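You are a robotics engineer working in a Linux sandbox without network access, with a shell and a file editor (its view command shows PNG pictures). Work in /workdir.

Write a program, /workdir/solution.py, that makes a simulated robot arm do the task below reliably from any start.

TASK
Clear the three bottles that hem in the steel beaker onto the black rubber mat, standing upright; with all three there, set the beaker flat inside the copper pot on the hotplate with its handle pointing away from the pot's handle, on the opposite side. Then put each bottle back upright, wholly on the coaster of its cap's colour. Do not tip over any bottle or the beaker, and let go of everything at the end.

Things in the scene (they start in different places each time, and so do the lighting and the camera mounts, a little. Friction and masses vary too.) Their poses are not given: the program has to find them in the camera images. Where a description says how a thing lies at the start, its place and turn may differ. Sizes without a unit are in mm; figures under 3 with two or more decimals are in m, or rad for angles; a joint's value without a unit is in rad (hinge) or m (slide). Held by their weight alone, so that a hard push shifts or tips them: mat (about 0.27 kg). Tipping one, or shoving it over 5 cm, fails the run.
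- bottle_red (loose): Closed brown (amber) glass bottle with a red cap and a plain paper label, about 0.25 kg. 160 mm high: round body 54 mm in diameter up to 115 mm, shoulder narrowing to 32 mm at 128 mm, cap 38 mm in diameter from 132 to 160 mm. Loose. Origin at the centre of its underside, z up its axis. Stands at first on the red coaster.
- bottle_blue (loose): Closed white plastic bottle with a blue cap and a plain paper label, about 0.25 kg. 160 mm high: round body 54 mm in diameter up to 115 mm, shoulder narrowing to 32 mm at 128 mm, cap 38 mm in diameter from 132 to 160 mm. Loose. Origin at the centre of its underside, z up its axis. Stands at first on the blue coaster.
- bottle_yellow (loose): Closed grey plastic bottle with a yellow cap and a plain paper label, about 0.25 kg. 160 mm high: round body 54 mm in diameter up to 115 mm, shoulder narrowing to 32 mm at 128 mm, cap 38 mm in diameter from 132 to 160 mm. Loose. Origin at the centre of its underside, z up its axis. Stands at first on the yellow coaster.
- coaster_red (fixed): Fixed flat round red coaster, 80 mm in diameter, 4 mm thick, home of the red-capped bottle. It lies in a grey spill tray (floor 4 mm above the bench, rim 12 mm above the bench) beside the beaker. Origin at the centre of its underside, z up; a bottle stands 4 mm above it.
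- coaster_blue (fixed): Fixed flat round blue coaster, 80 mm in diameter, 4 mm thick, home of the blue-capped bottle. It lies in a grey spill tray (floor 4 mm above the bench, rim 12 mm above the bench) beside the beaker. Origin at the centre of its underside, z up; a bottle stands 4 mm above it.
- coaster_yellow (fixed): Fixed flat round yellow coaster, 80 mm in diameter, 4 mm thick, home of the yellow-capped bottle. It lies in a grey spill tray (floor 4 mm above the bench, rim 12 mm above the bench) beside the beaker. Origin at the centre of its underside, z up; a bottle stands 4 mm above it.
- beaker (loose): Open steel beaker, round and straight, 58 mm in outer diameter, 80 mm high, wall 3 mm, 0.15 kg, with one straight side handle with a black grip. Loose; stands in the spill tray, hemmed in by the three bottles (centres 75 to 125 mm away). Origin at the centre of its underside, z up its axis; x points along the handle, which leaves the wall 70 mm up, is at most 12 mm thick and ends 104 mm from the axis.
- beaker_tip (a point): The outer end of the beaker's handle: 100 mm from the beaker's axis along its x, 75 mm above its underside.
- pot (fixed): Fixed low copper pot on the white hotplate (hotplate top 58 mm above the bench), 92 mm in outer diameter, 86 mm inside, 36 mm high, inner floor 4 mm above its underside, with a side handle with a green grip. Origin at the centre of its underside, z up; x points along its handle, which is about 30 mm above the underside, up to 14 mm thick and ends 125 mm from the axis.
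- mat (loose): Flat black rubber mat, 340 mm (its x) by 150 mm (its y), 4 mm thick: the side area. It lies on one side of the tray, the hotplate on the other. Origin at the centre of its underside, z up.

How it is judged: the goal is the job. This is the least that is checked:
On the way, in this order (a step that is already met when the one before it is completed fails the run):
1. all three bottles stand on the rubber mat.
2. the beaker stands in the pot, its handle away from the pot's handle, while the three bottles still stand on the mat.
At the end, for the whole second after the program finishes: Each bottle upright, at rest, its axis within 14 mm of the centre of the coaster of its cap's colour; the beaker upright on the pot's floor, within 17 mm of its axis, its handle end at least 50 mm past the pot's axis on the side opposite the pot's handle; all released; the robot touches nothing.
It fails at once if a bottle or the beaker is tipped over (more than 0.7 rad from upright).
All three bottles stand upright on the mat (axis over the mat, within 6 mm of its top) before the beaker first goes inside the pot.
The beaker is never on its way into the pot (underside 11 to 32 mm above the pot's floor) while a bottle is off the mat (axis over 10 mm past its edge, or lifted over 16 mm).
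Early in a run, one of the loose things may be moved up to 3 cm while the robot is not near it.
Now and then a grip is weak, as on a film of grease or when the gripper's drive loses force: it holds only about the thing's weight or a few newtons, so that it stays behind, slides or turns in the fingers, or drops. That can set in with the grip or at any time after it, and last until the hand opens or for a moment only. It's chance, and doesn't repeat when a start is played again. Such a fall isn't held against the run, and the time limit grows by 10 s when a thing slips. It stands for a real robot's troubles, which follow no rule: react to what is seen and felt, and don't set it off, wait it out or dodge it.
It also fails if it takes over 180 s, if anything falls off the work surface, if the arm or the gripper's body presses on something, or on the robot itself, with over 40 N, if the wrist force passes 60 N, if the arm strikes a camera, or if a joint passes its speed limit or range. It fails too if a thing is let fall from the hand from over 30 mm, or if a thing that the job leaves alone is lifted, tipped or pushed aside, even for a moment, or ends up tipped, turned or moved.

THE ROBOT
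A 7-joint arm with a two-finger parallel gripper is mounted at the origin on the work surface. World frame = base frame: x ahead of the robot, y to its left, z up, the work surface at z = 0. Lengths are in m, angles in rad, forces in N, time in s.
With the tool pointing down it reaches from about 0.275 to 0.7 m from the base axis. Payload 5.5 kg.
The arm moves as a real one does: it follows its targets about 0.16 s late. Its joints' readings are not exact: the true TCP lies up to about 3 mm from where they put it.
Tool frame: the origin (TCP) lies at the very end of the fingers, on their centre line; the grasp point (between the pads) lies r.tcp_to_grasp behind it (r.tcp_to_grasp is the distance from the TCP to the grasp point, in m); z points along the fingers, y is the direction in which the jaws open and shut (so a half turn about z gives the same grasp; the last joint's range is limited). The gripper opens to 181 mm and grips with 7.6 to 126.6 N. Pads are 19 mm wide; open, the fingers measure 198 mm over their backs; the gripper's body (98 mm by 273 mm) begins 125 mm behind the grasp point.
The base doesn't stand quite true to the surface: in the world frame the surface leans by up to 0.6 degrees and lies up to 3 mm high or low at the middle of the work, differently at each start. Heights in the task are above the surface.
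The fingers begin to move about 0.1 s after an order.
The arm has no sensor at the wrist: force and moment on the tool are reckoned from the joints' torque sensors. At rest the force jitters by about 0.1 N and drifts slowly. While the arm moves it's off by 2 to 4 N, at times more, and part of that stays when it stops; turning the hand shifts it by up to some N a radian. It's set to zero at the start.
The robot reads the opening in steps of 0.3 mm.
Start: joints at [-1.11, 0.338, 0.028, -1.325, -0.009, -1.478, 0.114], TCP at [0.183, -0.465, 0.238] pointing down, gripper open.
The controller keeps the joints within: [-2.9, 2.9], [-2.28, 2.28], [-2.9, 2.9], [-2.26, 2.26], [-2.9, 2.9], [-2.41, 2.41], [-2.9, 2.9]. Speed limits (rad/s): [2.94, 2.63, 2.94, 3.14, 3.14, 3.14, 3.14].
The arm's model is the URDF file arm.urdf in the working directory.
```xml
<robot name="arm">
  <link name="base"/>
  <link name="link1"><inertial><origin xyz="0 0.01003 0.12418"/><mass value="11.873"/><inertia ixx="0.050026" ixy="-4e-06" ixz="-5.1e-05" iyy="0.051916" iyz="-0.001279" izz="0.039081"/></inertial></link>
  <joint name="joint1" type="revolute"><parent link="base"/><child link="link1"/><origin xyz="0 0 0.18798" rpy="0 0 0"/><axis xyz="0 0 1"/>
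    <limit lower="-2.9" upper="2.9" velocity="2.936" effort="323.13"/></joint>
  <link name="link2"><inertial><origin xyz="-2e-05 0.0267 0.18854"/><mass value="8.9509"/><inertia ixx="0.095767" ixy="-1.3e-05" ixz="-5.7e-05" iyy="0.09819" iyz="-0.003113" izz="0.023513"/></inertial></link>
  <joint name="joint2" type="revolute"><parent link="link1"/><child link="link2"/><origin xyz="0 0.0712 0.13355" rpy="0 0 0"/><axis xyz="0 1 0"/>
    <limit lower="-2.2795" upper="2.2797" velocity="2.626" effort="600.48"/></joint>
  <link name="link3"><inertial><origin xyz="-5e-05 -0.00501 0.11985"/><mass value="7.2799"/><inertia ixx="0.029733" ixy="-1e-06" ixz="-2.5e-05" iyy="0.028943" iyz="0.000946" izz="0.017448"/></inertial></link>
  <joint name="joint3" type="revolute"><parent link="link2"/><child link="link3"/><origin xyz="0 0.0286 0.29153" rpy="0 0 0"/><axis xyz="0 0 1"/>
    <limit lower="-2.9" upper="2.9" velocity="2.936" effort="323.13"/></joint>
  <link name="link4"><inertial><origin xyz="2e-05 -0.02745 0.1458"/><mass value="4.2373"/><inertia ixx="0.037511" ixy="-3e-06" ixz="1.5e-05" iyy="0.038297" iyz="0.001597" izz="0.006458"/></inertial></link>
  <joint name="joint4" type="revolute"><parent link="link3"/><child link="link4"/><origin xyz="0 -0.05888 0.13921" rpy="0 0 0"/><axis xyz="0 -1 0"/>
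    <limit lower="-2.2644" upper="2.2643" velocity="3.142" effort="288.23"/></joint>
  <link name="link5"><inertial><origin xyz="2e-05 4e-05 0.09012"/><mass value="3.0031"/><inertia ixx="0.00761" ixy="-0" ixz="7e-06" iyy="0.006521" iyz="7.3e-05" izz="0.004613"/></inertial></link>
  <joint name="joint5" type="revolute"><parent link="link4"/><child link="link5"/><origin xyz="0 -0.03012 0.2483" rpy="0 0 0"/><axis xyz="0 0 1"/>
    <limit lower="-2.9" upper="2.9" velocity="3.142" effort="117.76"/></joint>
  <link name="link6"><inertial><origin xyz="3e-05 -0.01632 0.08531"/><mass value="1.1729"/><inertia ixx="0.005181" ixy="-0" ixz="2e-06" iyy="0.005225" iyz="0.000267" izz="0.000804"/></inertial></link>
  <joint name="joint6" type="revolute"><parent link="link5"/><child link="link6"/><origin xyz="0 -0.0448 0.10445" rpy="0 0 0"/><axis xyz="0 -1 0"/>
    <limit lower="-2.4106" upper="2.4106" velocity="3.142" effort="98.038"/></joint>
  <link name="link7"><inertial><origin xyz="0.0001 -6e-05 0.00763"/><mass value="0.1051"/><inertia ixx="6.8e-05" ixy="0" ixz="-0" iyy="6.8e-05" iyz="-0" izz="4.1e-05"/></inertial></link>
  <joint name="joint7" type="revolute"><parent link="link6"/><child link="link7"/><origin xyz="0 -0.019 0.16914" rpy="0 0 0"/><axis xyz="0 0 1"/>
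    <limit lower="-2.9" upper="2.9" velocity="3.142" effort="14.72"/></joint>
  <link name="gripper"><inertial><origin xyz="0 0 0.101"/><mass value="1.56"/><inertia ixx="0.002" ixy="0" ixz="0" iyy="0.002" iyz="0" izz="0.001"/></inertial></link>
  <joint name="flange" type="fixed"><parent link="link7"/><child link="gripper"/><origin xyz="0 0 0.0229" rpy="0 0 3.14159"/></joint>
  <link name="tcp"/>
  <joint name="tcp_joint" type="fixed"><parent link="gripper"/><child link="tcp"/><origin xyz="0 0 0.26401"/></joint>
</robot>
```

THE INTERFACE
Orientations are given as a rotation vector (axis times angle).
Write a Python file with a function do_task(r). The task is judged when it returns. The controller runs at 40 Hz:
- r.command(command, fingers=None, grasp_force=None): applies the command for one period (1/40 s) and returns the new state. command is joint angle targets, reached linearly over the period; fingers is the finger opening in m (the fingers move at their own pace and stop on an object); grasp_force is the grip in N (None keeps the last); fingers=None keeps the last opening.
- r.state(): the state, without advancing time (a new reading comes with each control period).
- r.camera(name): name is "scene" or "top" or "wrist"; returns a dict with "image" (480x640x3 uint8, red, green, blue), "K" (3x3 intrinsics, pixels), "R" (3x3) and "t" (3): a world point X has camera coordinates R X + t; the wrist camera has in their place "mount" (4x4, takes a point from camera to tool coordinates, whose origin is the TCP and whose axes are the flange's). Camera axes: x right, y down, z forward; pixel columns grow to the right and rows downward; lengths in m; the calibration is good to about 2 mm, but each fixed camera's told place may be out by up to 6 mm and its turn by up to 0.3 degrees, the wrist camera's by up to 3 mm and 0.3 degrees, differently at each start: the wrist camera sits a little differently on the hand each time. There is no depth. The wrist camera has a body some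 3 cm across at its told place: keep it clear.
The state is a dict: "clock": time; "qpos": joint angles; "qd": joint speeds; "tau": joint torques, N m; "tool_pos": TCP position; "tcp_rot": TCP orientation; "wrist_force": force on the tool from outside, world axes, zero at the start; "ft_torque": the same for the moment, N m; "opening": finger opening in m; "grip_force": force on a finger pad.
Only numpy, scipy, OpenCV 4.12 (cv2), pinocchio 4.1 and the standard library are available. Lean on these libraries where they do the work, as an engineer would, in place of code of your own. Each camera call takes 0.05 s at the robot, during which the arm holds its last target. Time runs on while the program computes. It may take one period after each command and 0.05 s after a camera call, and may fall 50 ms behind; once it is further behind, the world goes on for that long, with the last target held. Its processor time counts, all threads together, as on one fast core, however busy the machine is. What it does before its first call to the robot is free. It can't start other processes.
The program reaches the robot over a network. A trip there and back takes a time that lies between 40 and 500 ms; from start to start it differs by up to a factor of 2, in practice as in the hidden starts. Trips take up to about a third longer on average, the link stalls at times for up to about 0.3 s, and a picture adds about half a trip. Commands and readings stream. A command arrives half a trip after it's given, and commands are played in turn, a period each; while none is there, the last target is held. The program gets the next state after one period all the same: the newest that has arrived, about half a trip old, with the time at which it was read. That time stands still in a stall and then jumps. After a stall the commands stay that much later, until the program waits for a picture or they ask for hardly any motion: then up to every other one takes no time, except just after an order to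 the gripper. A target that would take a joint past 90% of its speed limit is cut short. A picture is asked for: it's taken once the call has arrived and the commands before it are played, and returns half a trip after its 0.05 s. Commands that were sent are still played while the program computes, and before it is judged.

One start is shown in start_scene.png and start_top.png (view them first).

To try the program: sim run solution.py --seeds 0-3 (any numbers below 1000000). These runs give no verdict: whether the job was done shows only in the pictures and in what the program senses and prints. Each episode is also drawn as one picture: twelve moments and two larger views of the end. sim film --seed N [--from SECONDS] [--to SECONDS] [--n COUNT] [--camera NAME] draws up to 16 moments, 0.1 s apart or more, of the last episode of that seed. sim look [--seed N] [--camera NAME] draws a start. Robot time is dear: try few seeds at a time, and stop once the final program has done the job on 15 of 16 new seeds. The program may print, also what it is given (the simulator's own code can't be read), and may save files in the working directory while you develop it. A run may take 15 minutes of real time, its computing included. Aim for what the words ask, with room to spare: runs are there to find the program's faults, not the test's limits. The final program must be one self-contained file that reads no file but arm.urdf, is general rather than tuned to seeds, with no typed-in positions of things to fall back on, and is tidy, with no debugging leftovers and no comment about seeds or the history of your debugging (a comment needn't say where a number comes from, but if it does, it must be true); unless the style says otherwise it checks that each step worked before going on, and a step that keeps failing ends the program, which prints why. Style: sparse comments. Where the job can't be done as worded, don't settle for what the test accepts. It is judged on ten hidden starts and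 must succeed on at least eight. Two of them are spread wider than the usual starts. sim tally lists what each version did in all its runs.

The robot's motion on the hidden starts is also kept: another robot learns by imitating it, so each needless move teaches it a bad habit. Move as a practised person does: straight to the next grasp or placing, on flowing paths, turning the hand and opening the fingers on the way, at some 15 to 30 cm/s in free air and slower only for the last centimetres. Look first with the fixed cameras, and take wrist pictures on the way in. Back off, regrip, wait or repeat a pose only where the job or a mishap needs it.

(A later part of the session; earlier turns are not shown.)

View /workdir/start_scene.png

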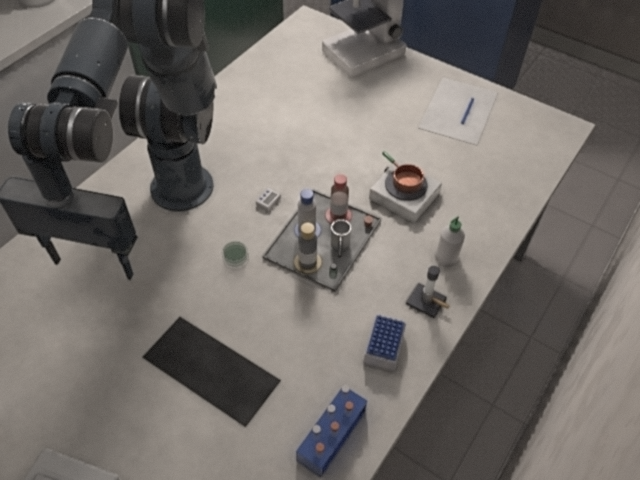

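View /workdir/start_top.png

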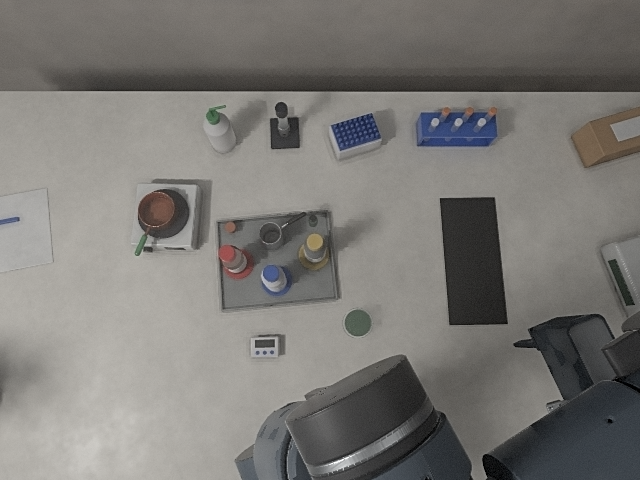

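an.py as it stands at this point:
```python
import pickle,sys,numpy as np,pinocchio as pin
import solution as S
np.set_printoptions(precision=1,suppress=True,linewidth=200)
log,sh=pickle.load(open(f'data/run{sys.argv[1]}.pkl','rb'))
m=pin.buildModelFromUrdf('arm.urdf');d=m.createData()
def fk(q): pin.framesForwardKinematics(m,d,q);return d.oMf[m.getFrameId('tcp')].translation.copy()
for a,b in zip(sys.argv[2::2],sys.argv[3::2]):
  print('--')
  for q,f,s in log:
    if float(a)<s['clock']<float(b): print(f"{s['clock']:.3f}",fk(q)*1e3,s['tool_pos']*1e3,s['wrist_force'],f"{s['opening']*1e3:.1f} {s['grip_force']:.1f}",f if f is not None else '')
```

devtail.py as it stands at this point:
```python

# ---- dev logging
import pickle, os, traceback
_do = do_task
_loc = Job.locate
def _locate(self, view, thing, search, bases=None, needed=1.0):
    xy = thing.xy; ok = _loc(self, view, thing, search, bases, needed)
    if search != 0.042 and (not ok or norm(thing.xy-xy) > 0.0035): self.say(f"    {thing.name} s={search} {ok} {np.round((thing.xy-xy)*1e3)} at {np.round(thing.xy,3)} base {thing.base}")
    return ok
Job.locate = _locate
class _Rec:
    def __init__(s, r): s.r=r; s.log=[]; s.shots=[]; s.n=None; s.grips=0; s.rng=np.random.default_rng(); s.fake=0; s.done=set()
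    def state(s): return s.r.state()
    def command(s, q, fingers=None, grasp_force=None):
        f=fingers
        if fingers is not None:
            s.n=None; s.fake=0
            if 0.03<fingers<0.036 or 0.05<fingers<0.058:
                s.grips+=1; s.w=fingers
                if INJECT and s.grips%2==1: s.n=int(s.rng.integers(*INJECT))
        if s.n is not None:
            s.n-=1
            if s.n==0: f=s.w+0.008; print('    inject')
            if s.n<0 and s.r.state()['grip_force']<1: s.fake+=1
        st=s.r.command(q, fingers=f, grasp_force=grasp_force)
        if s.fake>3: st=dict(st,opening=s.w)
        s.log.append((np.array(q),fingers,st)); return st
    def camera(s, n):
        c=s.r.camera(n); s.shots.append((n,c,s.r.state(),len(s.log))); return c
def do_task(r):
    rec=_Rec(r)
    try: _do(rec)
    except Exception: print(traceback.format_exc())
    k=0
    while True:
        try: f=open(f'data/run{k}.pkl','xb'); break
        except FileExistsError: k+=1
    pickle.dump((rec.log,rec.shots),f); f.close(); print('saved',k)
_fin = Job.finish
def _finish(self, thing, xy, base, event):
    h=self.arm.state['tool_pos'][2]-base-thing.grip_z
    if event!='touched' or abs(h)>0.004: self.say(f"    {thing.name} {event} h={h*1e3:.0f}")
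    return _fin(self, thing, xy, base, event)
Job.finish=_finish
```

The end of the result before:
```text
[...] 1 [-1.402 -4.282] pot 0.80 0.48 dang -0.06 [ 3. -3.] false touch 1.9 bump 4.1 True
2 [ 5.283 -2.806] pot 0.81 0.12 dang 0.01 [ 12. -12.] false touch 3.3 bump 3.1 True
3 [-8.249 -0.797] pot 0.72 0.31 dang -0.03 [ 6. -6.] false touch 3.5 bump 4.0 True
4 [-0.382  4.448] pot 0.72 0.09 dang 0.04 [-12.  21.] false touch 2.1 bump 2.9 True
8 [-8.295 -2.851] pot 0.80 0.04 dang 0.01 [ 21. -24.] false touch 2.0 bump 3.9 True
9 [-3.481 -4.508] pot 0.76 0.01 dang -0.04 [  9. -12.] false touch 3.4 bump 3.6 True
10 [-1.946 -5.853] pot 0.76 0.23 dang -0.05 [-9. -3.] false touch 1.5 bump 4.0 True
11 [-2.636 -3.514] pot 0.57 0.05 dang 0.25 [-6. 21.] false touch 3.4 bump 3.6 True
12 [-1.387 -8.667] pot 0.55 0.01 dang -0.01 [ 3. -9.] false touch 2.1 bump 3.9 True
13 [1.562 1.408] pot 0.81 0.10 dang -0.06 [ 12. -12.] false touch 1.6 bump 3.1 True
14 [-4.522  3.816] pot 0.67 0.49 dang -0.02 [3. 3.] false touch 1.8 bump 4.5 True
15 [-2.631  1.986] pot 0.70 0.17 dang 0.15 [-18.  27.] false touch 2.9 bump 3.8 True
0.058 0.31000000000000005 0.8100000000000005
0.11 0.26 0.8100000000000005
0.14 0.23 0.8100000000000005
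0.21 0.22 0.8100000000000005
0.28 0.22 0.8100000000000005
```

```bash
cd /workdir; cat > inj.py <<'E'
def _tc(self,b): self.withdraw(); raise Failure('dev stop')
Job.to_coaster=_tc
if MODE=='rim':
    _pp=Job.pot_place; _sp=Job.set_in_pot; Job.n=0
    def _set(self): self.n+=1; _sp(self); self.n+=1
    Job.set_in_pot=_set
    Job.pot_place=lambda self:_pp(self)+(np.array([0.024,0]) if self.n==1 and self.pot is not None else 0)
E
(cat solution.py devtail.py; echo 'INJECT=None;MODE="rim"'; cat inj.py) > dev.py; sim run dev.py --seeds 13-13
(cat solution.py; sed 's/INJECT and s.grips%2==1/s.w>0.05 and not s.done and not s.done.add(1)/' devtail.py; echo 'INJECT=(40,125);MODE=""'; cat inj.py) > dev.py; sim run dev.py --seeds 14-16
```

```text
seed 13: ran (42.84 s, 0.3 s of it while the program computed)
  peaks (forces smoothed over 0.04 s; joint_speed as a share of its limit): {'wrist_N': 22.52, 'joint_speed': 0.47}
  printed:
      3.8 s      yellow s=0.045 True [-2. -3.] at [0.496 0.144] base 0.008
      7.6 s  yellow is on the mat
      9.7 s      red s=0.045 True [-3. -6.] at [0.432 0.051] base 0.008
     13.8 s  red is on the mat
     19.9 s      blue touched h=8
     20.6 s  blue is on the mat
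     27.5 s  beaker has shifted in the fingers: setting it down for a new grip
     30.9 s      beaker None h=-9
     33.9 s      beaker lost h=-37
     34.1 s  beaker slipped out of the fingers
     35.0 s      beaker s=0.045 True [-5. -7.] at [0.538 0.023] base 0.004
     40.6 s  beaker is in the pot
    stopped: dev stop
    saved 16
seed 13 drawn, picture: /workdir/pics/film_25_13.png
1 run
seed 14: ran (34.2 s, 0.35 s of it while the program computed)
  peaks (forces smoothed over 0.04 s; joint_speed as a share of its limit): {'wrist_N': 20.19, 'joint_speed': 0.42}
  printed:
      3.1 s      yellow s=0.045 True [ 3. -7.] at [ 0.591 -0.217] base 0.008
      4.9 s      yellow lost h=39
      5.2 s  yellow slipped out of the fingers
      6.1 s      yellow s=0.045 True [-10.   3.] at [ 0.581 -0.214] base 0.008
     10.4 s  yellow is on the mat
     12.5 s      blue s=0.045 True [ 2. -6.] at [ 0.524 -0.123] base 0.008
     16.7 s  blue is on the mat
     24.2 s  red is on the mat
        inject
     30.9 s      beaker lost h=67
     31.1 s  beaker slipped out of the fingers
     31.6 s      beaker s=0.045 True [4. 6.] at [0.45  0.335] base 0.062
     32.2 s  beaker is in the pot
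    stopped: dev stop
    saved 18
seed 15: ran (31.93 s, 0.41 s of it while the program computed)
  peaks (forces smoothed over 0.04 s; joint_speed as a share of its limit): {'wrist_N': 21.32, 'joint_speed': 0.31}
  printed:
      8.1 s  yellow is on the mat
     15.2 s  red is on the mat
     22.5 s  blue is on the mat
        inject
     27.9 s      beaker lost h=68
     28.2 s  beaker slipped out of the fingers
     29.6 s      beaker s=0.045 False [0. 0.] at [ 0.472 -0.168] base 0.004
     29.6 s      beaker s=0.15 False [0. 0.] at [ 0.472 -0.168] base 0.004
     30.5 s      beaker s=0.045 False [0. 0.] at [ 0.472 -0.168] base 0.004
     30.5 s      beaker s=0.15 False [0. 0.] at [ 0.472 -0.168] base 0.004
    stopped: beaker is not found standing still
    saved 17
seed 16: ran (32.94 s, 0.32 s of it while the program computed)
  peaks (forces smoothed over 0.04 s; joint_speed as a share of its limit): {'wrist_N': 21.17, 'joint_speed': 0.48}
  printed:
      2.8 s      yellow s=0.045 True [1. 7.] at [ 0.484 -0.2  ] base 0.008
      6.6 s  yellow is on the mat
      9.1 s      red s=0.045 True [0. 6.] at [ 0.441 -0.105] base 0.008
     13.3 s  red is on the mat
     19.9 s  blue is on the mat
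     23.8 s      beaker lost h=-30
     24.0 s  beaker slipped out of the fingers
     25.0 s      beaker s=0.045 True [-5.  0.] at [ 0.521 -0.109] base 0.004
     30.7 s  beaker is in the pot
    stopped: dev stop
    saved 19
seed 14 drawn, picture: /workdir/pics/film_28_14.png
seed 15 drawn, picture: /workdir/pics/film_28_15.png
seed 16 drawn, picture: /workdir/pics/film_28_16.png
3 run
```

```bash
cd /workdir; sim film --seed 15 --from 27.4 --to 30.5 --n 12 --camera wrist; sim film --seed 13 --from 26.5 --to 35.5 --n 16 --camera wrist; python3 an.py 16 30.0 31.3 33.2 34.0| awk 'NR%3==0'; sim tally | tail -3
```

View /workdir/pics/part_4_15.png

View /workdir/pics/part_5_13.png

```text
picture: /workdir/pics/part_4_15.png
picture: /workdir/pics/part_5_13.png
30.050 [539.  29.  54.] [540.8  31.3  64.1] [ 5.2 -1.7 -0.1] 58.7 11.0 
30.108 [539.  29.  53.] [540.7  31.1  62.3] [ 4.6 -0.6 -0.5] 58.7 11.0 
30.200 [539.   29.   52.4] [540.4  30.8  59.7] [ 5.  -1.  -0.8] 58.7 11.0 
30.267 [539.   29.   51.7] [540.1  30.7  57.8] [ 5.3 -1.4 -0.9] 58.7 11.0 
30.342 [539.   29.   50.9] [539.6  30.5  55.8] [ 4.8 -0.8 -0.5] 58.7 11.0 
30.417 [539.   29.   50.2] [539.3  30.4  54.2] [ 5.1 -0.9 -0.1] 58.7 11.0 
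30.492 [539.   29.   49.9] [539.1  30.4  53.1] [ 5.  -0.8 -0.6] 58.7 11.0 
30.575 [539.  29.  50.] [539.1  30.3  52.1] [ 5.2 -1.3 -0.5] 58.7 11.0 
30.642 [539.  29.  50.] [539.1  30.1  51.5] [ 5.2 -1.3 -0.3] 58.7 11.0 
30.725 [539.  29.  50.] [539.1  29.7  50.6] [ 4.7 -1.6 -0.2] 58.7 11.0 
30.800 [539.  29.  50.] [538.9  29.4  50.2] [ 5.  -1.1 -0.6] 58.7 11.0 
30.867 [539.  29.  50.] [539.   29.2  50. ] [ 5.2 -0.8 -0.5] 58.7 11.0 
30.950 [539.  29.  50.] [539.   29.1  50. ] [ 5.3 -1.  -0.5] 58.7 11.0 
31.025 [539.  29.  50.] [539.1  29.1  50. ] [ 5.2 -1.  -0.4] 58.7 11.0 
31.092 [539.  29.  50.] [539.1  29.   50. ] [ 5.3 -1.  -0.3] 58.7 11.0 
31.175 [539.  29.  50.] [539.1  29.   50. ] [ 5.3 -1.   1.5] 62.3 0.0 
--
33.250 [543.  30.  59.] [543.8  30.2  59.7] [6.3 0.5 1.8] 81.5 0.0 
33.333 [543.  30.  59.] [543.6  30.2  59.4] [6.  0.4 1.9] 67.2 0.0 
33.408 [543.  30.  59.] [543.4  30.2  59.2] [ 6.3 -0.3  6.5] 58.7 11.0 0.055672
33.483 [543.   30.   61.9] [543.4  30.1  59.2] [ 6.1 -0.1  8.4] 58.7 11.0 
33.558 [543.   30.   68.3] [543.4  30.1  59.2] [ 6.1 -0.1  8.8] 58.7 11.0 
33.633 [543.   30.   80.2] [543.4  30.1  59.2] [ 6.1 -0.1  8.8] 58.7 11.0 
33.700 [542.9  29.8  96.5] [542.3  30.   59.4] [ 7.5  1.5 -0.8] 58.7 11.0 
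33.783 [542.5  28.6 117. ] [536.7  29.   63.4] [ 4.9  0.6 -1.5] 58.7 11.0 
33.858 [541.5  24.9 137.8] [536.9  28.8  74.8] [ 5.2 -0.3  0.6] 57.2 0.0 
33.925 [541.4  23.3 140.1] [538.1  28.7  89.2] [ 4.6  1.2 -1.2] 55.9 0.0 
version 7, dev.py: 1 runs, on seeds 13; peak wrist force 22 N, highest fall 3 mm, largest shift of a thing to be left alone 0 mm
version 8, dev.py: 3 runs, on seeds 14-16; peak wrist force 21 N, highest fall 98 mm, largest shift of a thing to be left alone 0 mm
The program as it stands hasn't run.
```

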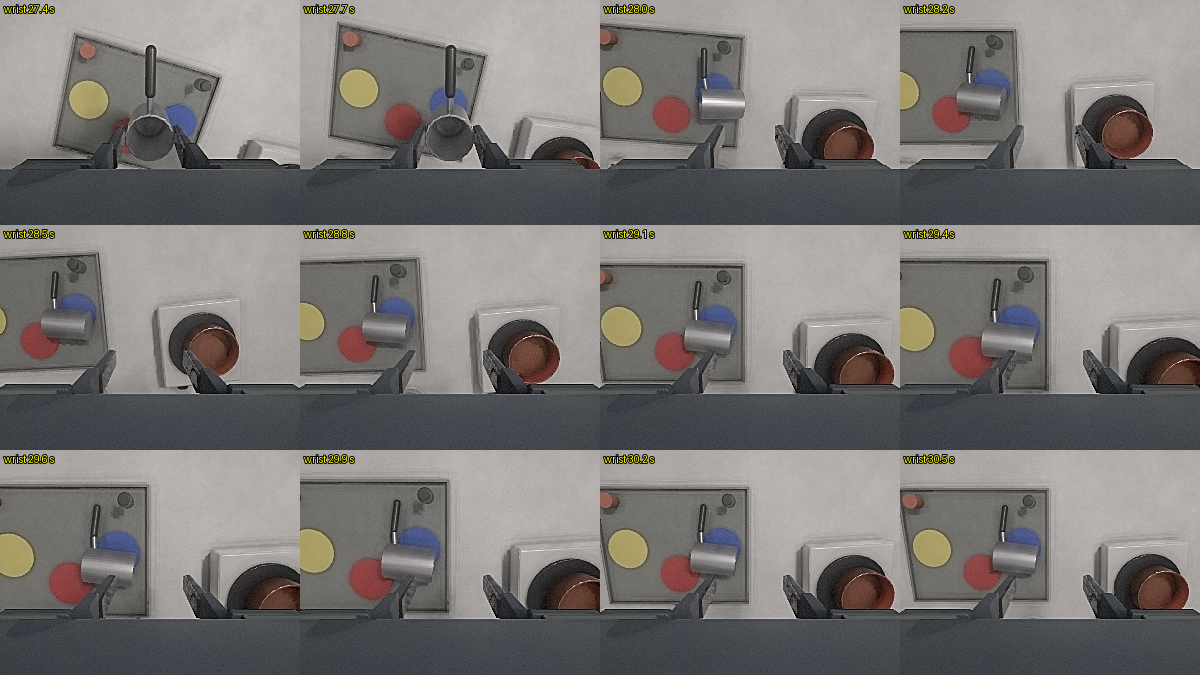

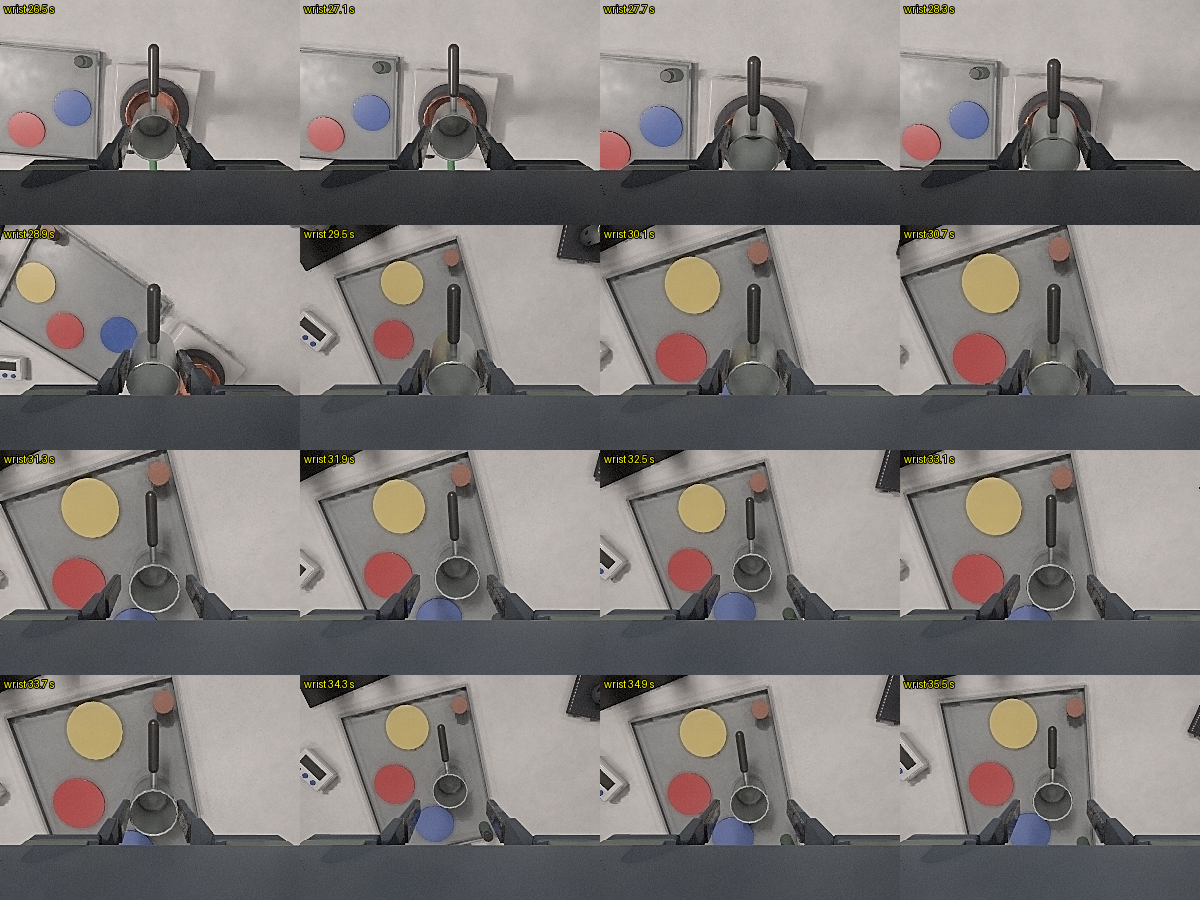

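```bash
cd /workdir; cat solution.py | sed -n '1,420p'; awk 'length>120' solution.py
```

```bash
cd /workdir; sed -n '420,$p' solution.py
```

```text
"""Clear three bottles onto the mat, stand the beaker in the pot, return the bottles to their coasters."""
from dataclasses import dataclass
from itertools import permutations

import cv2
import numpy as np
import pinocchio as pin
from scipy.ndimage import uniform_filter1d

cv2.setNumThreads(1)

DT = 1 / 40
COLOURS = ("red", "blue", "yellow")
HUES = {"red": (0, 9), "blue": (224, 22), "yellow": (49, 15), "copper": (17, 11), "green": (130, 35)}

# Heights above the bench.
TRAY_Z, COASTER_Z, MAT_Z, POT_FLOOR_Z, POT_RIM_Z = 0.004, 0.008, 0.004, 0.062, 0.094
BOTTLE_H, BOTTLE_R, CAP_R, COASTER_R = 0.160, 0.027, 0.019, 0.040
BEAKER_H, BEAKER_R, HANDLE_Z, HANDLE_END = 0.080, 0.029, 0.074, 0.104
POT_R, POT_HANDLE_Z = 0.046, 0.088
MAT_SIZE = np.array([0.340, 0.150])
HEMMED_IN = 0.100  # Middling distance from a bottle to the beaker.
REACH = (0.29, 0.68)
HAND_IN_PICTURE = (np.s_[345:], np.s_[262:, 180:460])
CAP_SEEN, BEAKER_SEEN, POT_SEEN = 0.42, 0.21, 0.22


class Failure(Exception):
    pass


def wrap(angle):
    return (angle + np.pi) % (2 * np.pi) - np.pi


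def heading(angle):
    return np.stack([np.cos(angle), np.sin(angle)], -1)


def bearing(v):
    return np.arctan2(v[..., 1], v[..., 0])


def norm(v):
    return np.linalg.norm(v, axis=-1)


# ---------------------------------------------------------------- vision

class Grid:
    """A horizontal raster in the world: columns run along x, rows along y."""

    def __init__(self, centre, half, step):
        self.step = step
        count = np.round(np.broadcast_to(half, 2) / step).astype(int)
        self.size = tuple(int(n) for n in 2 * count + 1)
        self.centre = np.asarray(centre, float)
        self.origin = self.centre - count * step

    def distance(self, point):
        x, y = (self.origin[i] - point[i] + self.step * np.arange(self.size[i], dtype=np.float32) for i in (0, 1))
        return np.hypot(x[None], y[:, None])

    def polar(self, radius):
        n = int(np.ceil(radius / self.step)) + 2
        y, x = np.mgrid[-n:n + 1, -n:n + 1] * self.step
        return np.hypot(x, y), np.arctan2(y, x)

    def mean(self, raster, inner, outer):
        rho, _ = self.polar(outer)
        kernel = (rho >= inner) & (rho <= outer)
        return correlate(raster, kernel / kernel.sum())

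    def peak(self, score, allowed):
        row, col = np.unravel_index(np.argmax(np.where(allowed, score, -np.inf)), score.shape)
        return self.origin + self.step * np.array([col, row]), float(score[row, col])


def correlate(raster, kernel):
    return cv2.filter2D(raster, -1, kernel.astype(np.float32), borderType=cv2.BORDER_CONSTANT)


class View:
    """One white-balanced picture with its projection."""

    def __init__(self, shot, tool=None):
        if "mount" in shot:
            extrinsic = np.linalg.inv(tool.homogeneous @ shot["mount"])[:3]
        else:
            extrinsic = np.column_stack([shot["R"], shot["t"]])
        self.projection = shot["K"] @ extrinsic
        self.eye = -extrinsic[:, :3].T @ extrinsic[:, 3]
        sample = shot["image"][::8, ::8].reshape(-1, 3)
        bench = np.median(sample[sample[:, 1] >= np.percentile(sample[:, 1], 60)], axis=0)
        self.image = cv2.transform(cv2.GaussianBlur(shot["image"], (3, 3), 0.7), np.diag(150 / bench))
        self.grey = cv2.cvtColor(self.image, cv2.COLOR_RGB2GRAY).astype(np.float32) / 150
        hue, saturation, value = cv2.split(cv2.cvtColor(self.image, cv2.COLOR_RGB2HSV))
        level = np.arange(256, dtype=np.float32)
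        self.hue = hue
        self.vivid = (cv2.LUT(saturation, np.clip((level - 25) / 50, 0, 1))
                      * cv2.LUT(value, np.clip((level - 25) / 25, 0, 1)))

    def colour(self, name):
        centre, width = HUES[name]
        off = (2 * np.arange(256, dtype=np.float32) - centre + 180) % 360 - 180
        return cv2.LUT(self.hue, np.exp(-(off / width) ** 4)) * self.vivid

    def plane(self, channel, grid, z, fill=0.0):
        """Resample a channel onto the grid, as if all of it lay at height z."""
        cell = np.array([[grid.step, 0, grid.origin[0]], [0, grid.step, grid.origin[1]], [0, 0, z], [0, 0, 1]])
        return cv2.warpPerspective(channel, self.projection @ cell, grid.size,
                                   flags=cv2.INTER_LINEAR | cv2.WARP_INVERSE_MAP, borderValue=fill)

    def sample(self, channel, xy, z, fill=0.0):
        p = xy @ self.projection[:, :2].T + z * self.projection[:, 2] + self.projection[:, 3]
        return cv2.remap(channel, (p[..., :2] / p[..., 2:]).astype(np.float32), None, cv2.INTER_LINEAR,
                         borderValue=fill)


def workspace():
    grid = Grid((0.42, 0.0), (0.42, 0.78), 0.003)
    radius = grid.distance((0, 0))
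    return grid, (radius > 0.2) & (radius < 0.78)


def spot(view, colour, grid, z, radius):
    """How much each cell looks like the centre of an isolated coloured disc at height z."""
    raster = view.plane(view.colour(colour), grid, z)
    return grid.mean(raster, 0, radius) - grid.mean(raster, radius + 0.005, radius + 0.014)


def survey_bottle(top, scene, colour, grid, allowed):
    z = COASTER_Z + BOTTLE_H - 0.012
    above = spot(top, colour, grid, z, CAP_R)
    aside = cv2.dilate(spot(scene, colour, grid, z, CAP_R), np.ones((9, 9), np.uint8))
    return grid.peak(np.clip(above, 0, 1) * np.sqrt(np.clip(aside, 0.02, 1)), allowed)


def survey_pot(view, grid, allowed):
    """Axis, handle direction and score of the copper pot with its green grip."""
    xy, score = grid.peak(spot(view, "copper", grid, POT_RIM_Z - 0.015, POT_R), allowed)
    angles = np.radians(np.arange(360))
    rays = xy + heading(angles)[:, None] * np.linspace(0.075, 0.120, 16)[:, None]
    green = view.sample(view.colour("green"), rays, POT_HANDLE_Z).mean(1)
    near = abs(wrap(angles - angles[np.argmax(green)])) < 0.2
    return xy, bearing((green * near) @ heading(angles)), score * green.max()


def survey_mat(view, grid):
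    """Centre and heading of the dark rectangle that has the mat's size, or None."""
    grey = view.plane(view.grey, grid, MAT_Z, 1.0)
    for level in (0.4, 0.5, 0.3, 0.6, 0.2):
        dark = cv2.morphologyEx((grey < level).astype(np.uint8), cv2.MORPH_OPEN, np.ones((7, 7), np.uint8))
        for contour in cv2.findContours(dark, cv2.RETR_EXTERNAL, cv2.CHAIN_APPROX_SIMPLE)[0]:
            centre, (a, b), turn = cv2.minAreaRect(contour)
            size = grid.step * np.array([max(a, b), min(a, b)])
            if np.all(abs(size - MAT_SIZE) < 0.018) and cv2.contourArea(contour) > 0.65 * a * b:
                return grid.origin + grid.step * np.array(centre), np.radians(turn if a > b else turn + 90)
    return None


def slopes(raster, step):
    """Gradient per millimetre."""
    return [cv2.Sobel(raster, cv2.CV_32F, dx, 1 - dx, scale=1 / (8000 * step)) for dx in (1, 0)]


def find_cylinder(view, colour, guess, top, height, radius, search):
    """Axis of an upright coloured cylinder from its outline; the score grows with the share seen."""
    grid = Grid(guess, search + radius + 0.006, 0.001)
    channel = view.colour(colour)
    rho, theta = grid.polar(radius + 0.004)
    ring = np.exp(-((rho - radius) / 0.001) ** 2)
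    ring /= ring.sum()
    halo = (rho > radius + 0.002) & (rho < radius + 0.005)
    # Where the wall faces the camera, the outline is its lower edge.
    facing = heading(theta) @ (view.eye[:2] - grid.centre) > radius
    score = 0
    for z, part in ((top, ~facing), (top - height, facing)):
        raster = cv2.GaussianBlur(view.plane(channel, grid, z), (0, 0), 0.8)
        gx, gy = slopes(raster, grid.step)
        size = np.hypot(gx, gy) + 0.05
        score -= correlate(gx / size, part * ring * np.cos(theta)) + correlate(gy / size, part * ring * np.sin(theta))
        score -= correlate(raster, 0.6 * part * halo / halo.sum())
    return grid.peak(score, grid.distance(guess) <= search)


def find_beaker(view, guess, base, search, step=0.001):
    """Axis, handle direction and score of the best steel rim that has a black grip beside it."""
    grid = Grid(guess, search + BEAKER_R + 0.006, step)
    gx, gy = slopes(view.plane(view.grey, grid, base + BEAKER_H), step)
    energy = gx * gx + gy * gy + (1.5e-5 / step) ** 2
    rho, theta = grid.polar(BEAKER_R + 0.002)
    ring = np.exp(-((rho - BEAKER_R + 0.0015) / max(0.0022, step)) ** 4)
    ring /= ring.sum()
    rims = (correlate((gx * gx - gy * gy) / energy, ring * np.cos(2 * theta))
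            + correlate(2 * gx * gy / energy, ring * np.sin(2 * theta)))
    rims -= grid.mean(view.plane(view.vivid, grid, base + BEAKER_H), 0, BEAKER_R) / 2
    allowed = grid.distance(guess) <= search
    angles = np.radians(np.arange(0, 360, 1.5))
    rays = heading(angles)[:, None] * np.linspace(0.055, 0.098, 12)[:, None]
    across = 0.010 * heading(angles + np.pi / 2)[:, None]
    found = []
    for _ in range(4):
        xy, rim = grid.peak(rims, allowed)
        allowed &= grid.distance(xy) > 0.008
        left, grip, right = (view.sample(view.grey, xy + rays + k * across, base + HANDLE_Z) for k in (-1, 0, 1))
        sides = np.minimum(left, right)
        contrast = uniform_filter1d(np.clip((sides - grip) / (sides + 0.05), 0, 0.5).mean(1), 5, mode="wrap")
        near = abs(wrap(angles - angles[np.argmax(contrast)])) < 0.15
        found.append((xy, bearing((contrast * near) @ heading(angles)), max(rim, 0) * 2 * contrast.max()))
    return max(found, key=lambda f: f[2])


# ---------------------------------------------------------------- motion

CRUISE, CREEP, ACCEL, JOINT_SPEED = 0.28, 0.02, 0.8, 1.5
LEAD = 0.06  # Seconds of the arm's lag that the targets make up for.
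WRIST_TURN = 2.65
SHOULDER_Z, HAND_LENGTH, ARM_SPAN = 0.3215, 0.456, 0.772


def bezier(a, b, c, count):
    t = np.linspace(0, 1, count)[:, None]
    return (1 - t) ** 2 * np.asarray(a) + 2 * t * (1 - t) * np.asarray(b) + t ** 2 * np.asarray(c)


def arc_length(points):
    return np.concatenate([[0], np.cumsum(norm(np.diff(points, axis=0)))])


def along(stations, known, values):
    return np.column_stack([np.interp(stations, known, column) for column in values.T])


def track(start, end, bulge=0.0):
    """A plan-view curve that swings out sideways by bulge."""
    side = heading(bearing(end - start) + np.pi / 2)
    return bezier(start, (start + end) / 2 + 2 * bulge * side, end, 40)


def hop(route, z0, z1, top, rise=0.0, fall=0.0):
    """Points (x, y, z, share of the route) up, along the route at height top, and down.

    The first rise and the last fall metres are vertical; the corners are rounded.
    """
    stations = arc_length(route)
    length = max(stations[-1], 1e-6)
    run = min(0.06, length / 2)
    up, down = min(z0 + rise, top), min(z1 + fall, top)
    profile = np.vstack([[0, z0], bezier([0, up], [0, top], [run, top], 12),
                         bezier([length - run, top], [length, top], [length, down], 12), [length, z1]])
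    s = arc_length(profile)
    profile = along(np.linspace(0, s[-1], int(s[-1] / 0.004) + 4), s, profile)
    return np.column_stack([along(profile[:, 0], stations, route), profile[:, 1], profile[:, 0] / length])


def tool_pose(state):
    return pin.SE3(pin.exp3(np.asarray(state["tcp_rot"])), np.asarray(state["tool_pos"]))


class Arm:
    def __init__(self, r):
        self.model = pin.buildModelFromUrdf("arm.urdf")
        self.data = self.model.createData()
        self.tcp = self.model.getFrameId("tcp")
        self.r = r
        self.state = r.state()
        self.q = np.array(self.state["qpos"])
        self.interrupted = None

    def pose(self):
        """Commanded TCP position and hand yaw."""
        pin.framesForwardKinematics(self.model, self.data, self.q)
        tool = self.data.oMf[self.tcp]
        return tool.translation.copy(), bearing(tool.rotation[:2, 0])

    def solve(self, q, position, yaw):
        """Hand pointing down; at the edge of the reach it leans outward just enough."""
        radius = norm(position[:2])
        reach = np.sqrt(ARM_SPAN ** 2 - (position[2] + HAND_LENGTH - SHOULDER_Z) ** 2)
        lean = 0.004 * np.logaddexp(0, (radius - reach) / 0.004) / HAND_LENGTH
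        c, s = np.cos(yaw), np.sin(yaw)
        rotation = (pin.exp3(lean / radius * np.array([position[1], -position[0], 0]))
                    @ np.array([[c, s, 0], [s, -c, 0], [0, 0, -1]]))
        free = [0, 1, 3, 4, 5, 6]
        q = q.copy()
        for _ in range(20):
            jacobian = pin.computeFrameJacobian(self.model, self.data, q, self.tcp, pin.LOCAL_WORLD_ALIGNED)
            tool = self.data.oMf[self.tcp]
            error = np.concatenate([position - tool.translation, pin.log3(rotation @ tool.rotation.T)])
            q[free] += np.clip(np.linalg.solve(jacobian[:, free], error), -0.2, 0.2)
            if error @ error < 1e-6:
                if np.all(abs(q) < self.model.upperPositionLimit - 0.03):
                    return q
                break
        raise Failure(f"the arm cannot reach {np.round(position, 3)}")

    def plan(self, path, yaw, creep=0.0):
        """Joint targets, one per period, along a hop; the last creep metres are slow."""
        start, start_yaw = self.pose()
        points, share = path[:, :3], path[:, 3]
        here, there = bearing(start), bearing(points[-1])
        turn = wrap(yaw - there) + there - wrap(start_yaw - here) - here
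        joints = [self.q]
        for point, angle in zip(points[1:], start_yaw + turn * (share * share * (3 - 2 * share))[1:]):
            joints.append(self.solve(joints[-1], point, angle))
        joints = np.array(joints)

        s = arc_length(points) + 1e-7 * np.arange(len(points))
        bend = norm(np.gradient(np.gradient(points, s, axis=0), s, axis=0))
        limit = np.minimum(CRUISE, np.sqrt(ACCEL / (bend + 1e-6)))
        limit = np.minimum(limit, JOINT_SPEED / (abs(np.gradient(joints, s, axis=0)).max(1) + 1e-6))
        limit[s > s[-1] - creep] = CREEP
        limit[[0, -1]] = 0
        speed = np.sqrt((limit[None] ** 2 + 2 * ACCEL * abs(s[:, None] - s[None])).min(1))
        times = np.concatenate([[0], np.cumsum(2 * np.diff(s) / (speed[1:] + speed[:-1]))])
        ticks = np.arange(-DT, times[-1] + 3 * DT, DT)
        targets = uniform_filter1d(along(ticks, times, joints), 5, axis=0, mode="nearest")
        return np.vstack([targets, joints[-1]])

    def send(self, q, fingers=None, force=None):
        self.state = self.r.command(q, fingers=fingers, grasp_force=force)

    def follow(self, targets, watch=None, fingers=None, above=-1.0):
        """Play the targets, setting the fingers once the TCP is above the given height.

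        Returns what watch reported if it cut the move short.
        """
        rates = np.gradient(targets, axis=0) / DT
        for i, q in enumerate(targets):
            self.q = q
            due = self.state["tool_pos"][2] > above or i == len(targets) - 1
            self.send(q + LEAD * rates[i], fingers if due else None)
            fingers = None if due else fingers
            event = watch(self.state) if watch else None
            if event:
                self.interrupted = (targets, i)
                return event
        self.interrupted = (targets, len(targets) - 1)
        return None

    def brake(self, fingers):
        """Stop after an interrupted move; one that was going down backs up to where the hand was."""
        targets, i = self.interrupted
        sinking = self.pose()[0][2] < self.state["tool_pos"][2] - 0.008
        for step in np.cumsum(np.linspace(-2 if sinking else 1, 0, 10)):
            self.q = along([i + step], np.arange(len(targets)), targets)[0]
            self.send(self.q, fingers)
            fingers = None

    def hold(self, until, seconds):
        for _ in range(round(seconds / DT)):
            event = until(self.state)
            if event:
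                return event
            self.send(self.q)
        return None

    def look(self, name):
        if name == "wrist":
            self.hold(lambda s: abs(s["qpos"] - self.q).max() < 0.015 and abs(s["qd"]).max() < 0.10, 0.6)
        before = tool_pose(self.state)
        shot = self.r.camera(name)
        self.state = self.r.state()
        # The picture is taken between the two readings, as the arm comes to rest.
        return View(shot, pin.SE3.Interpolate(before, tool_pose(self.state), 0.65))


# ---------------------------------------------------------------- task

# The grip is light enough for a thing to slide in the fingers before it is pressed down hard.
GRIP_FORCE, TOUCH_FORCE, BUMP_FORCE = 11.0, 8.0, 20.0
CARRY_Z, POT_CARRY_Z = 0.080, POT_RIM_Z + 0.034
GAP, HOVER, OVERTRAVEL, LANDING = 0.025, 0.032, 0.009, 0.014
TRIES = 5


@dataclass(eq=False)
class Thing:
    name: str
    xy: np.ndarray
    base: float
    height: float
    radius: float
    width: float
    grip_z: float
    handle: float = None
    astray: bool = False

    @property
    def top(self):
        return self.base + self.height

    @property
    def opening(self):
        return self.width + 0.026

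    def outline(self):
        """Circles (x, y, radius) that cover it in plan view."""
        circles = [[*self.xy, self.radius]]
        if self.handle is not None:
            circles += [[*(self.xy + d * heading(self.handle)), 0.010] for d in np.linspace(0.04, HANDLE_END, 5)]
        return np.array(circles)


class Mat:
    def __init__(self, centre, angle):
        self.centre = centre
        self.axes = heading(angle + np.array([0, np.pi / 2]))

    def follow(self, view):
        """Shift the mat to where a wrist picture shows its edges."""
        grey = view.grey.copy()
        for part in HAND_IN_PICTURE:
            grey[part] = np.nan
        shifts = np.arange(-0.044, 0.0441, 0.001)
        for k in (1, 0):
            length = MAT_SIZE[1 - k] / 2 - 0.010
            edge = self.centre + np.outer(np.arange(-length, length, 0.005), self.axes[1 - k])
            votes = 0
```

```text
            votes = 0
            for side in (-1, 1):
                deep, inside, outside = (
                    view.sample(grey, edge + (shifts + side * (MAT_SIZE[k] / 2 + d))[:, None, None] * self.axes[k],
                                MAT_Z, np.nan) for d in (-0.012, -0.003, 0.003))
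                votes = votes + (np.maximum(deep, inside) < 0.55 * outside).sum(1)
            votes = uniform_filter1d(votes.astype(float), 5)
            if votes.max() >= 10:
                self.centre = self.centre + shifts[np.argmax(votes)] * self.axes[k]

    def world(self, local):
        return self.centre + local @ self.axes

    def holds(self, xy):
        return np.all(abs(self.axes @ (xy - self.centre)) < MAT_SIZE / 2 - BOTTLE_R - 0.005)

    def slots(self, home):
        """Three places in a row, in the mat's frame: within reach, well apart, central and near home."""
        rows = [np.column_stack([shift + spacing * np.arange(-1, 2), np.full(3, side)])
                for spacing in (0.100, 0.085) for side in (-0.02, 0.0, 0.02)
                for shift in np.linspace(-1, 1, 5) * (0.115 - spacing)]

        def cost(row):
            radii = norm(self.world(row))
            beyond = max(0, radii.max() - REACH[1], REACH[0] - radii.min())
            return (20 * beyond + 2 * norm(row[1]) - 3 * norm(row[1] - row[0])
                    + 0.1 * norm(self.world(row[1]) - home))
        return min(rows, key=cost)

    def free_place(self, slot, taken):
        """The slot, or the nearest place to it that the bottles already there leave free."""
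        local = np.vstack([slot, np.mgrid[-0.115:0.116:0.01, -0.03:0.031:0.01].reshape(2, -1).T])
        room = norm(self.world(local)[:, None] - taken).min(1)
        return self.world(local[np.argmin(norm(local - slot) + 20 * np.maximum(0, 0.078 - room))])


def gaps(points, radius, circles):
    return norm(points[..., None, :] - circles[:, :2]) - circles[:, 2] - radius


def clear_track(start, end, radius, circles):
    """The straightest track that keeps its distance from the circles, or None."""
    needed = np.minimum(GAP, gaps(np.array([start, end]), radius, circles).min(0) - 0.002)
    inner = min(REACH[0], norm(start), norm(end)) - 0.001
    outer = max(REACH[1], norm(start), norm(end)) + 0.001
    for bulge in sorted(np.linspace(-0.12, 0.12, 17), key=abs):
        route = track(start, end, bulge)
        if np.all(gaps(route, radius, circles) >= needed) and inner < norm(route).min() and norm(route).max() < outer:
            return route
    return None


class Job:
    def __init__(self, r):
        self.arm = Arm(r)
        top, scene = self.arm.look("top"), self.arm.look("scene")
        self.grid, allowed = workspace()
        self.bottles, self.coasters = [], {}
        for colour in COLOURS:
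            xy, score = survey_bottle(top, scene, colour, self.grid, allowed)
            if score < 0.05:
                raise Failure(f"the {colour} bottle is not in sight")
            self.bottles.append(Thing(colour, xy, COASTER_Z, BOTTLE_H, BOTTLE_R, 2 * CAP_R, 0.132))
            self.coasters[colour] = find_cylinder(top, colour, xy, COASTER_Z, 0.002, COASTER_R, 0.04)[0]
        self.coaster_scores = dict.fromkeys(COLOURS, 0.3)
        self.surveyed_home = self.home()
        misfit = sum((self.grid.distance(xy) - HEMMED_IN) ** 2 for xy in self.coasters.values())
        xy, handle, _ = find_beaker(top, self.grid.peak(-misfit, allowed)[0], TRAY_Z, 0.06, 0.002)
        self.beaker = Thing("beaker", xy, TRAY_Z, BEAKER_H, BEAKER_R, 2 * BEAKER_R, 0.055, handle)
        self.things = self.bottles + [self.beaker]
        pot = survey_pot(top, self.grid, allowed)
        if pot[2] < 0.25:
            pot = max(pot, survey_pot(scene, self.grid, allowed), key=lambda p: p[2])
        self.surveyed_pot, pot_handle, score = pot
        if score < 0.08:
            raise Failure("the pot and its handle are not in sight")
        self.pot = None
        self.handle_goal = pot_handle + np.pi
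        mat = survey_mat(top, self.grid) or survey_mat(scene, self.grid)
        if mat is None:
            raise Failure("the mat is not in sight")
        self.mat = Mat(*mat)
        self.clearing = True

    def say(self, text):
        print(f"{self.arm.state['clock']:5.1f} s  {text}")

    def others(self, thing):
        return [t for t in self.things if t is not thing]

    def home(self):
        return np.mean(list(self.coasters.values()), 0)

    def pot_place(self):
        """Until the wrist camera has seen the pot, the top camera's error at the coasters is taken off."""
        return self.surveyed_pot + self.home() - self.surveyed_home if self.pot is None else self.pot

    # -- seeing

    def locate(self, view, thing, search, bases=None, needed=1.0):
        """Update the thing from a wrist picture; false if it is not seen standing within the search radius."""
        found = []
        for base in bases or [thing.base]:
            if thing is self.beaker:
                xy, handle, score = find_beaker(view, thing.xy, base, search)
                found.append((score / BEAKER_SEEN, xy, handle, base))
            else:
                xy, score = find_cylinder(view, thing.name, thing.xy, base + BOTTLE_H, 0.028, CAP_R, search)
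                found.append((score / CAP_SEEN, xy, None, base))
        score, xy, handle, base = max(found, key=lambda f: f[0])
        if score >= needed:
            thing.xy, thing.handle, thing.base = xy, handle, base
        return score >= needed

    def note_surroundings(self, view, thing):
        if self.clearing:
            self.mat.follow(view)
        for other in self.others(thing):
            if norm(other.xy - thing.xy) < 0.17:
                self.locate(view, other, 0.042)
        for colour, guess in self.coasters.items():
            if norm(guess - thing.xy) < 0.17:
                xy, score = find_cylinder(view, colour, guess, COASTER_Z, 0.002, COASTER_R, 0.02)
                if score > self.coaster_scores[colour]:
                    self.coasters[colour], self.coaster_scores[colour] = xy, score

    def sight(self, thing):
        """Come in above the thing and fix its place; one that fell must be seen twice in the same place."""
        extra = 0.0
        for _ in range(TRIES + 2):
            guess = thing.xy
            bases = None
            if thing.astray and thing is self.beaker and norm(guess - self.pot_place()) < 0.2:
                thing.base, bases = POT_FLOOR_Z, [TRAY_Z, POT_FLOOR_Z]
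            self.travel(thing, thing.top + HOVER + extra)
            view = self.arm.look("wrist")
            needed = 1.0 if thing.astray else 0.7
            if not (self.locate(view, thing, 0.045, bases, needed) or self.locate(view, thing, 0.15, bases)):
                if extra:
                    break
                extra = 0.07
                continue
            if not extra and norm(thing.xy - guess) < (0.003 if thing.astray else 0.045):
                thing.astray = False
                self.note_surroundings(view, thing)
                return
            extra = 0.0
        raise Failure(f"{thing.name} is not found standing still")

    # -- moving

    def grasp_yaw(self, thing):
        """Jaws square to the beaker's handle; for a bottle, the least turn that leaves the fingers room."""
        radial = bearing(thing.xy)
        if thing is self.beaker:
            turns = wrap(np.array([thing.handle - radial, self.handle_goal - bearing(self.pot_place())]))
            flipped = abs(turns).max() > WRIST_TURN - 0.2 and abs(wrap(turns + np.pi)).max() < abs(turns).max()
            return thing.handle + np.pi * flipped
        yaws = radial + np.linspace(-1.5, 1.5, 21)
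        fingers = thing.xy + (thing.opening / 2 + 0.004) * heading(yaws + np.array([[1], [-1]]) * np.pi / 2)
        tall = np.vstack([t.outline() for t in self.others(thing) if t.top > thing.grip_z - 0.01])
        room = gaps(fingers, 0.010, tall).min((0, 2))
        return yaws[np.argmax(np.minimum(room, 0.008) - 0.001 * abs(yaws - radial))]

    def travel(self, thing, z):
        """Empty-handed from wherever the hand is to height z over the thing."""
        start, _ = self.arm.pose()
        route = track(start[:2], thing.xy)
        passed = max(t.top for t in self.things if gaps(route, 0.06, t.outline()).min() < 0.03)
        near = max((t.top for t in self.things if gaps(start[:2], 0.06, t.outline()).min() < 0.05), default=0)
        top = max(passed + HOVER, z, start[2])
        path = hop(route, start[2], z, top, rise=max(0, near + 0.008 - start[2]))
        if arc_length(path[:, :3])[-1] > 0.002:
            self.arm.follow(self.arm.plan(path, self.grasp_yaw(thing)), fingers=thing.opening, above=near)

    def pick(self, thing):
        arm = self.arm
        start, _ = arm.pose()
        z = thing.base + thing.grip_z
        path = hop(track(start[:2], thing.xy), start[2], z, start[2], fall=thing.top - z + 0.010)
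        limit = arm.state["wrist_force"][2] + BUMP_FORCE
        if arm.follow(arm.plan(path, self.grasp_yaw(thing)), watch=lambda s: s["wrist_force"][2] > limit):
            arm.brake(thing.opening)
            self.say(f"{thing.name}: the fingers met something on the way down")
            return False
        arm.send(arm.q, 0.0, GRIP_FORCE)
        openings = []

        def shut(s):
            if s["opening"] < thing.opening - 0.004:
                openings.append((s["clock"], s["opening"]))
            firm = s["grip_force"] > 0.8 * GRIP_FORCE and s["opening"] < thing.width + 0.002
            stopped = any(t < s["clock"] - 0.1 and w - s["opening"] < 0.0005 for t, w in openings)
            return firm or stopped or s["opening"] < thing.width - 0.005
        arm.hold(shut, 1.5)
        excess = arm.state["opening"] - thing.width
        if abs(excess) < 0.003 and arm.state["grip_force"] > GRIP_FORCE / 2:
            # A short stroke keeps the fingers off the thing's top should it slip out.
            arm.send(arm.q, arm.state["opening"] - 0.003)
            return True
        self.say(f"{thing.name}: no firm grip")
        if excess > 0.003 and thing is not self.beaker:
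            thing.base += 0.010  # The fingers are on its shoulder: it stands on something.
        self.release(thing)
        return False

    def watcher(self, thing, xy, base):
        """Reports that the thing has left the fingers, or has touched down at xy."""
        held, forces = self.arm.state["opening"], []
        ceiling = base + thing.grip_z + (0.045 if base == POT_FLOOR_Z else 0.028)

        def watch(s):
            if s["opening"] < held - 0.002:
                return "lost"
            forces.append(s["wrist_force"][2])
            landing = norm(s["tool_pos"][:2] - xy) < 0.015 and s["tool_pos"][2] < ceiling
            if landing and len(forces) > 20 and forces[-1] > np.median(forces[-20:]) + TOUCH_FORCE:
                return "touched"
            return None
        return watch

    def carry(self, thing, xy, z, yaw, watch, creep=0.0):
        """Carry the thing to xy with its underside at z: round the others if there is a way, else over them."""
        start, _ = self.arm.pose()
        clearance = POT_CARRY_Z if thing is self.beaker else CARRY_Z
        rise, fall = 0.030, 0.035
        if norm(start[:2] - self.pot_place()) < 0.2:
            rise = max(rise, POT_RIM_Z + thing.grip_z - start[2])
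        others = self.others(thing)
        route = clear_track(start[:2], xy, thing.radius, np.vstack([t.outline() for t in others]))
        if route is None:
            route = track(start[:2], xy)
            height = max(t.top for t in others if gaps(route, thing.radius, t.outline()).min() < GAP)
            clearance, rise, fall = max(clearance, height + 0.035), height, height - z
        path = hop(route, start[2], z + thing.grip_z, clearance + thing.grip_z, rise, fall)
        return self.arm.follow(self.arm.plan(path, yaw, creep), watch=watch)

    def release(self, thing):
        self.arm.send(self.arm.q, thing.opening)
        clear = min(self.arm.state["opening"] + 0.008, thing.opening - 0.003)
        if not self.arm.hold(lambda s: s["opening"] > max(clear, thing.width + 0.008), 2.0):
            raise Failure("the gripper does not open")

    def finish(self, thing, xy, base, event):
        """Let go of a thing that is down and see where it stands; after a slip, just stop."""
        if event == "lost":
            where = np.array(self.arm.state["tool_pos"][:2])
            self.arm.brake(thing.opening)
            self.say(f"{thing.name} slipped out of the fingers")
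            if norm(where - thing.xy) > 0.015:
                thing.xy, thing.base = where, TRAY_Z
            thing.astray = True
            return
        self.release(thing)
        thing.xy, thing.base = xy, base
        view = self.arm.look("wrist")
        thing.astray = not self.locate(view, thing, 0.02, needed=0.8) or norm(thing.xy - xy) > 0.010
        if self.clearing:
            self.mat.follow(view)

    def set_down(self, thing, xy, base, yaw):
        watch = self.watcher(thing, xy, base)
        event = self.carry(thing, xy, base - OVERTRAVEL, yaw, watch, LANDING) or self.arm.hold(watch, 0.35)
        self.finish(thing, xy, base, event)

    def set_in_pot(self):
        arm, beaker = self.arm, self.beaker
        source, source_base, (_, source_yaw) = beaker.xy, beaker.base, arm.pose()
        xy = self.pot_place()
        turn = wrap(source_yaw + self.handle_goal - beaker.handle - bearing(xy))
        yaw = bearing(xy) + np.clip(turn, -WRIST_TURN, WRIST_TURN)
        watch = self.watcher(beaker, xy, POT_FLOOR_Z)
        event = self.carry(beaker, xy, POT_CARRY_Z, yaw, watch)
        if not event:
            seen, score = find_cylinder(arm.look("wrist"), "copper", xy, POT_RIM_Z, 0.036, POT_R, 0.022)
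            if score > POT_SEEN:
                self.pot = seen
            event = watch(arm.state)
        if not event:
            xy = self.pot_place()
            watch = self.watcher(beaker, xy, POT_FLOOR_Z)
            start, _ = arm.pose()
            seated = POT_FLOOR_Z + beaker.grip_z
            path = hop(track(start[:2], xy), start[2], seated - OVERTRAVEL, start[2], fall=0.055)
            event = arm.follow(arm.plan(path, yaw, LANDING), watch=watch) or arm.hold(watch, 0.35)
            if event == "touched" and arm.state["tool_pos"][2] > seated + 0.022:
                self.say("beaker has shifted in the fingers: setting it down for a new grip")
                arm.brake(None)
                self.set_down(beaker, source if source_base < POT_FLOOR_Z else self.home(), TRAY_Z, source_yaw)
                return
        beaker.handle += arm.pose()[1] - source_yaw
        self.finish(beaker, xy, POT_FLOOR_Z, event)

    # -- the steps

    def transfer(self, thing, where, put, placed):
        for _ in range(TRIES):
            self.sight(thing)
            if not placed() and self.pick(thing):
                put()
            if not thing.astray and placed():
                self.say(f"{thing.name} is {where}")
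                return
        raise Failure(f"{thing.name} could not be put {where} in {TRIES} tries")

    def to_mat(self, bottle, slot):
        def put():
            xy = self.mat.free_place(slot, np.array([t.xy for t in self.others(bottle)]))
            self.set_down(bottle, xy, MAT_Z, bearing(xy))
        self.transfer(bottle, "on the mat", put, lambda: self.mat.holds(bottle.xy))

    def to_coaster(self, bottle):
        def put():
            xy = self.coasters[bottle.name]
            self.set_down(bottle, xy, COASTER_Z, bearing(xy))
        self.transfer(bottle, "on its coaster", put, lambda: self.on_coaster(bottle))

    def on_coaster(self, bottle):
        return norm(bottle.xy - self.coasters[bottle.name]) < 0.008

    def in_pot(self):
        beaker = self.beaker
        return (beaker.base == POT_FLOOR_Z and norm(beaker.xy - self.pot_place()) < 0.012
                and abs(wrap(beaker.handle - self.handle_goal)) < 0.25)

    def assign(self, order):
        """The slot on the mat for each bottle that makes the tracks shortest."""
        def cost(slots):
            total, standing = 0.0, [t.outline() for t in order]
            for i, xy in enumerate(self.mat.world(np.array(slots))):
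                circles = np.vstack(standing[:i] + standing[i + 1:] + [self.beaker.outline()])
                route = clear_track(order[i].xy, xy, BOTTLE_R, circles)
                total += 1.0 if route is None else arc_length(route)[-1]
                standing[i] = np.array([[*xy, BOTTLE_R]])
            return total
        return min(permutations(self.mat.slots(self.home())), key=cost)

    def withdraw(self):
        start, yaw = self.arm.pose()
        z = max(t.top for t in self.things) + 0.045
        self.arm.follow(self.arm.plan(hop(track(start[:2], start[:2]), start[2], z, z, rise=z), yaw))

    def run(self):
        order = sorted(self.bottles, key=lambda b: norm(b.xy - self.mat.centre))
        plan = list(zip(order, self.assign(order)))
        for bottle, slot in plan + plan:
            if not self.mat.holds(bottle.xy):
                self.to_mat(bottle, slot)
        self.clearing = False
        self.transfer(self.beaker, "in the pot", self.set_in_pot, self.in_pot)
        for bottle in 2 * order[::-1]:
            if not self.on_coaster(bottle):
                self.to_coaster(bottle)
        self.withdraw()


def do_task(r):
    try:
        Job(r).run()
        print("done")
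    except Failure as failure:
        print(f"stopped: {failure}")
```

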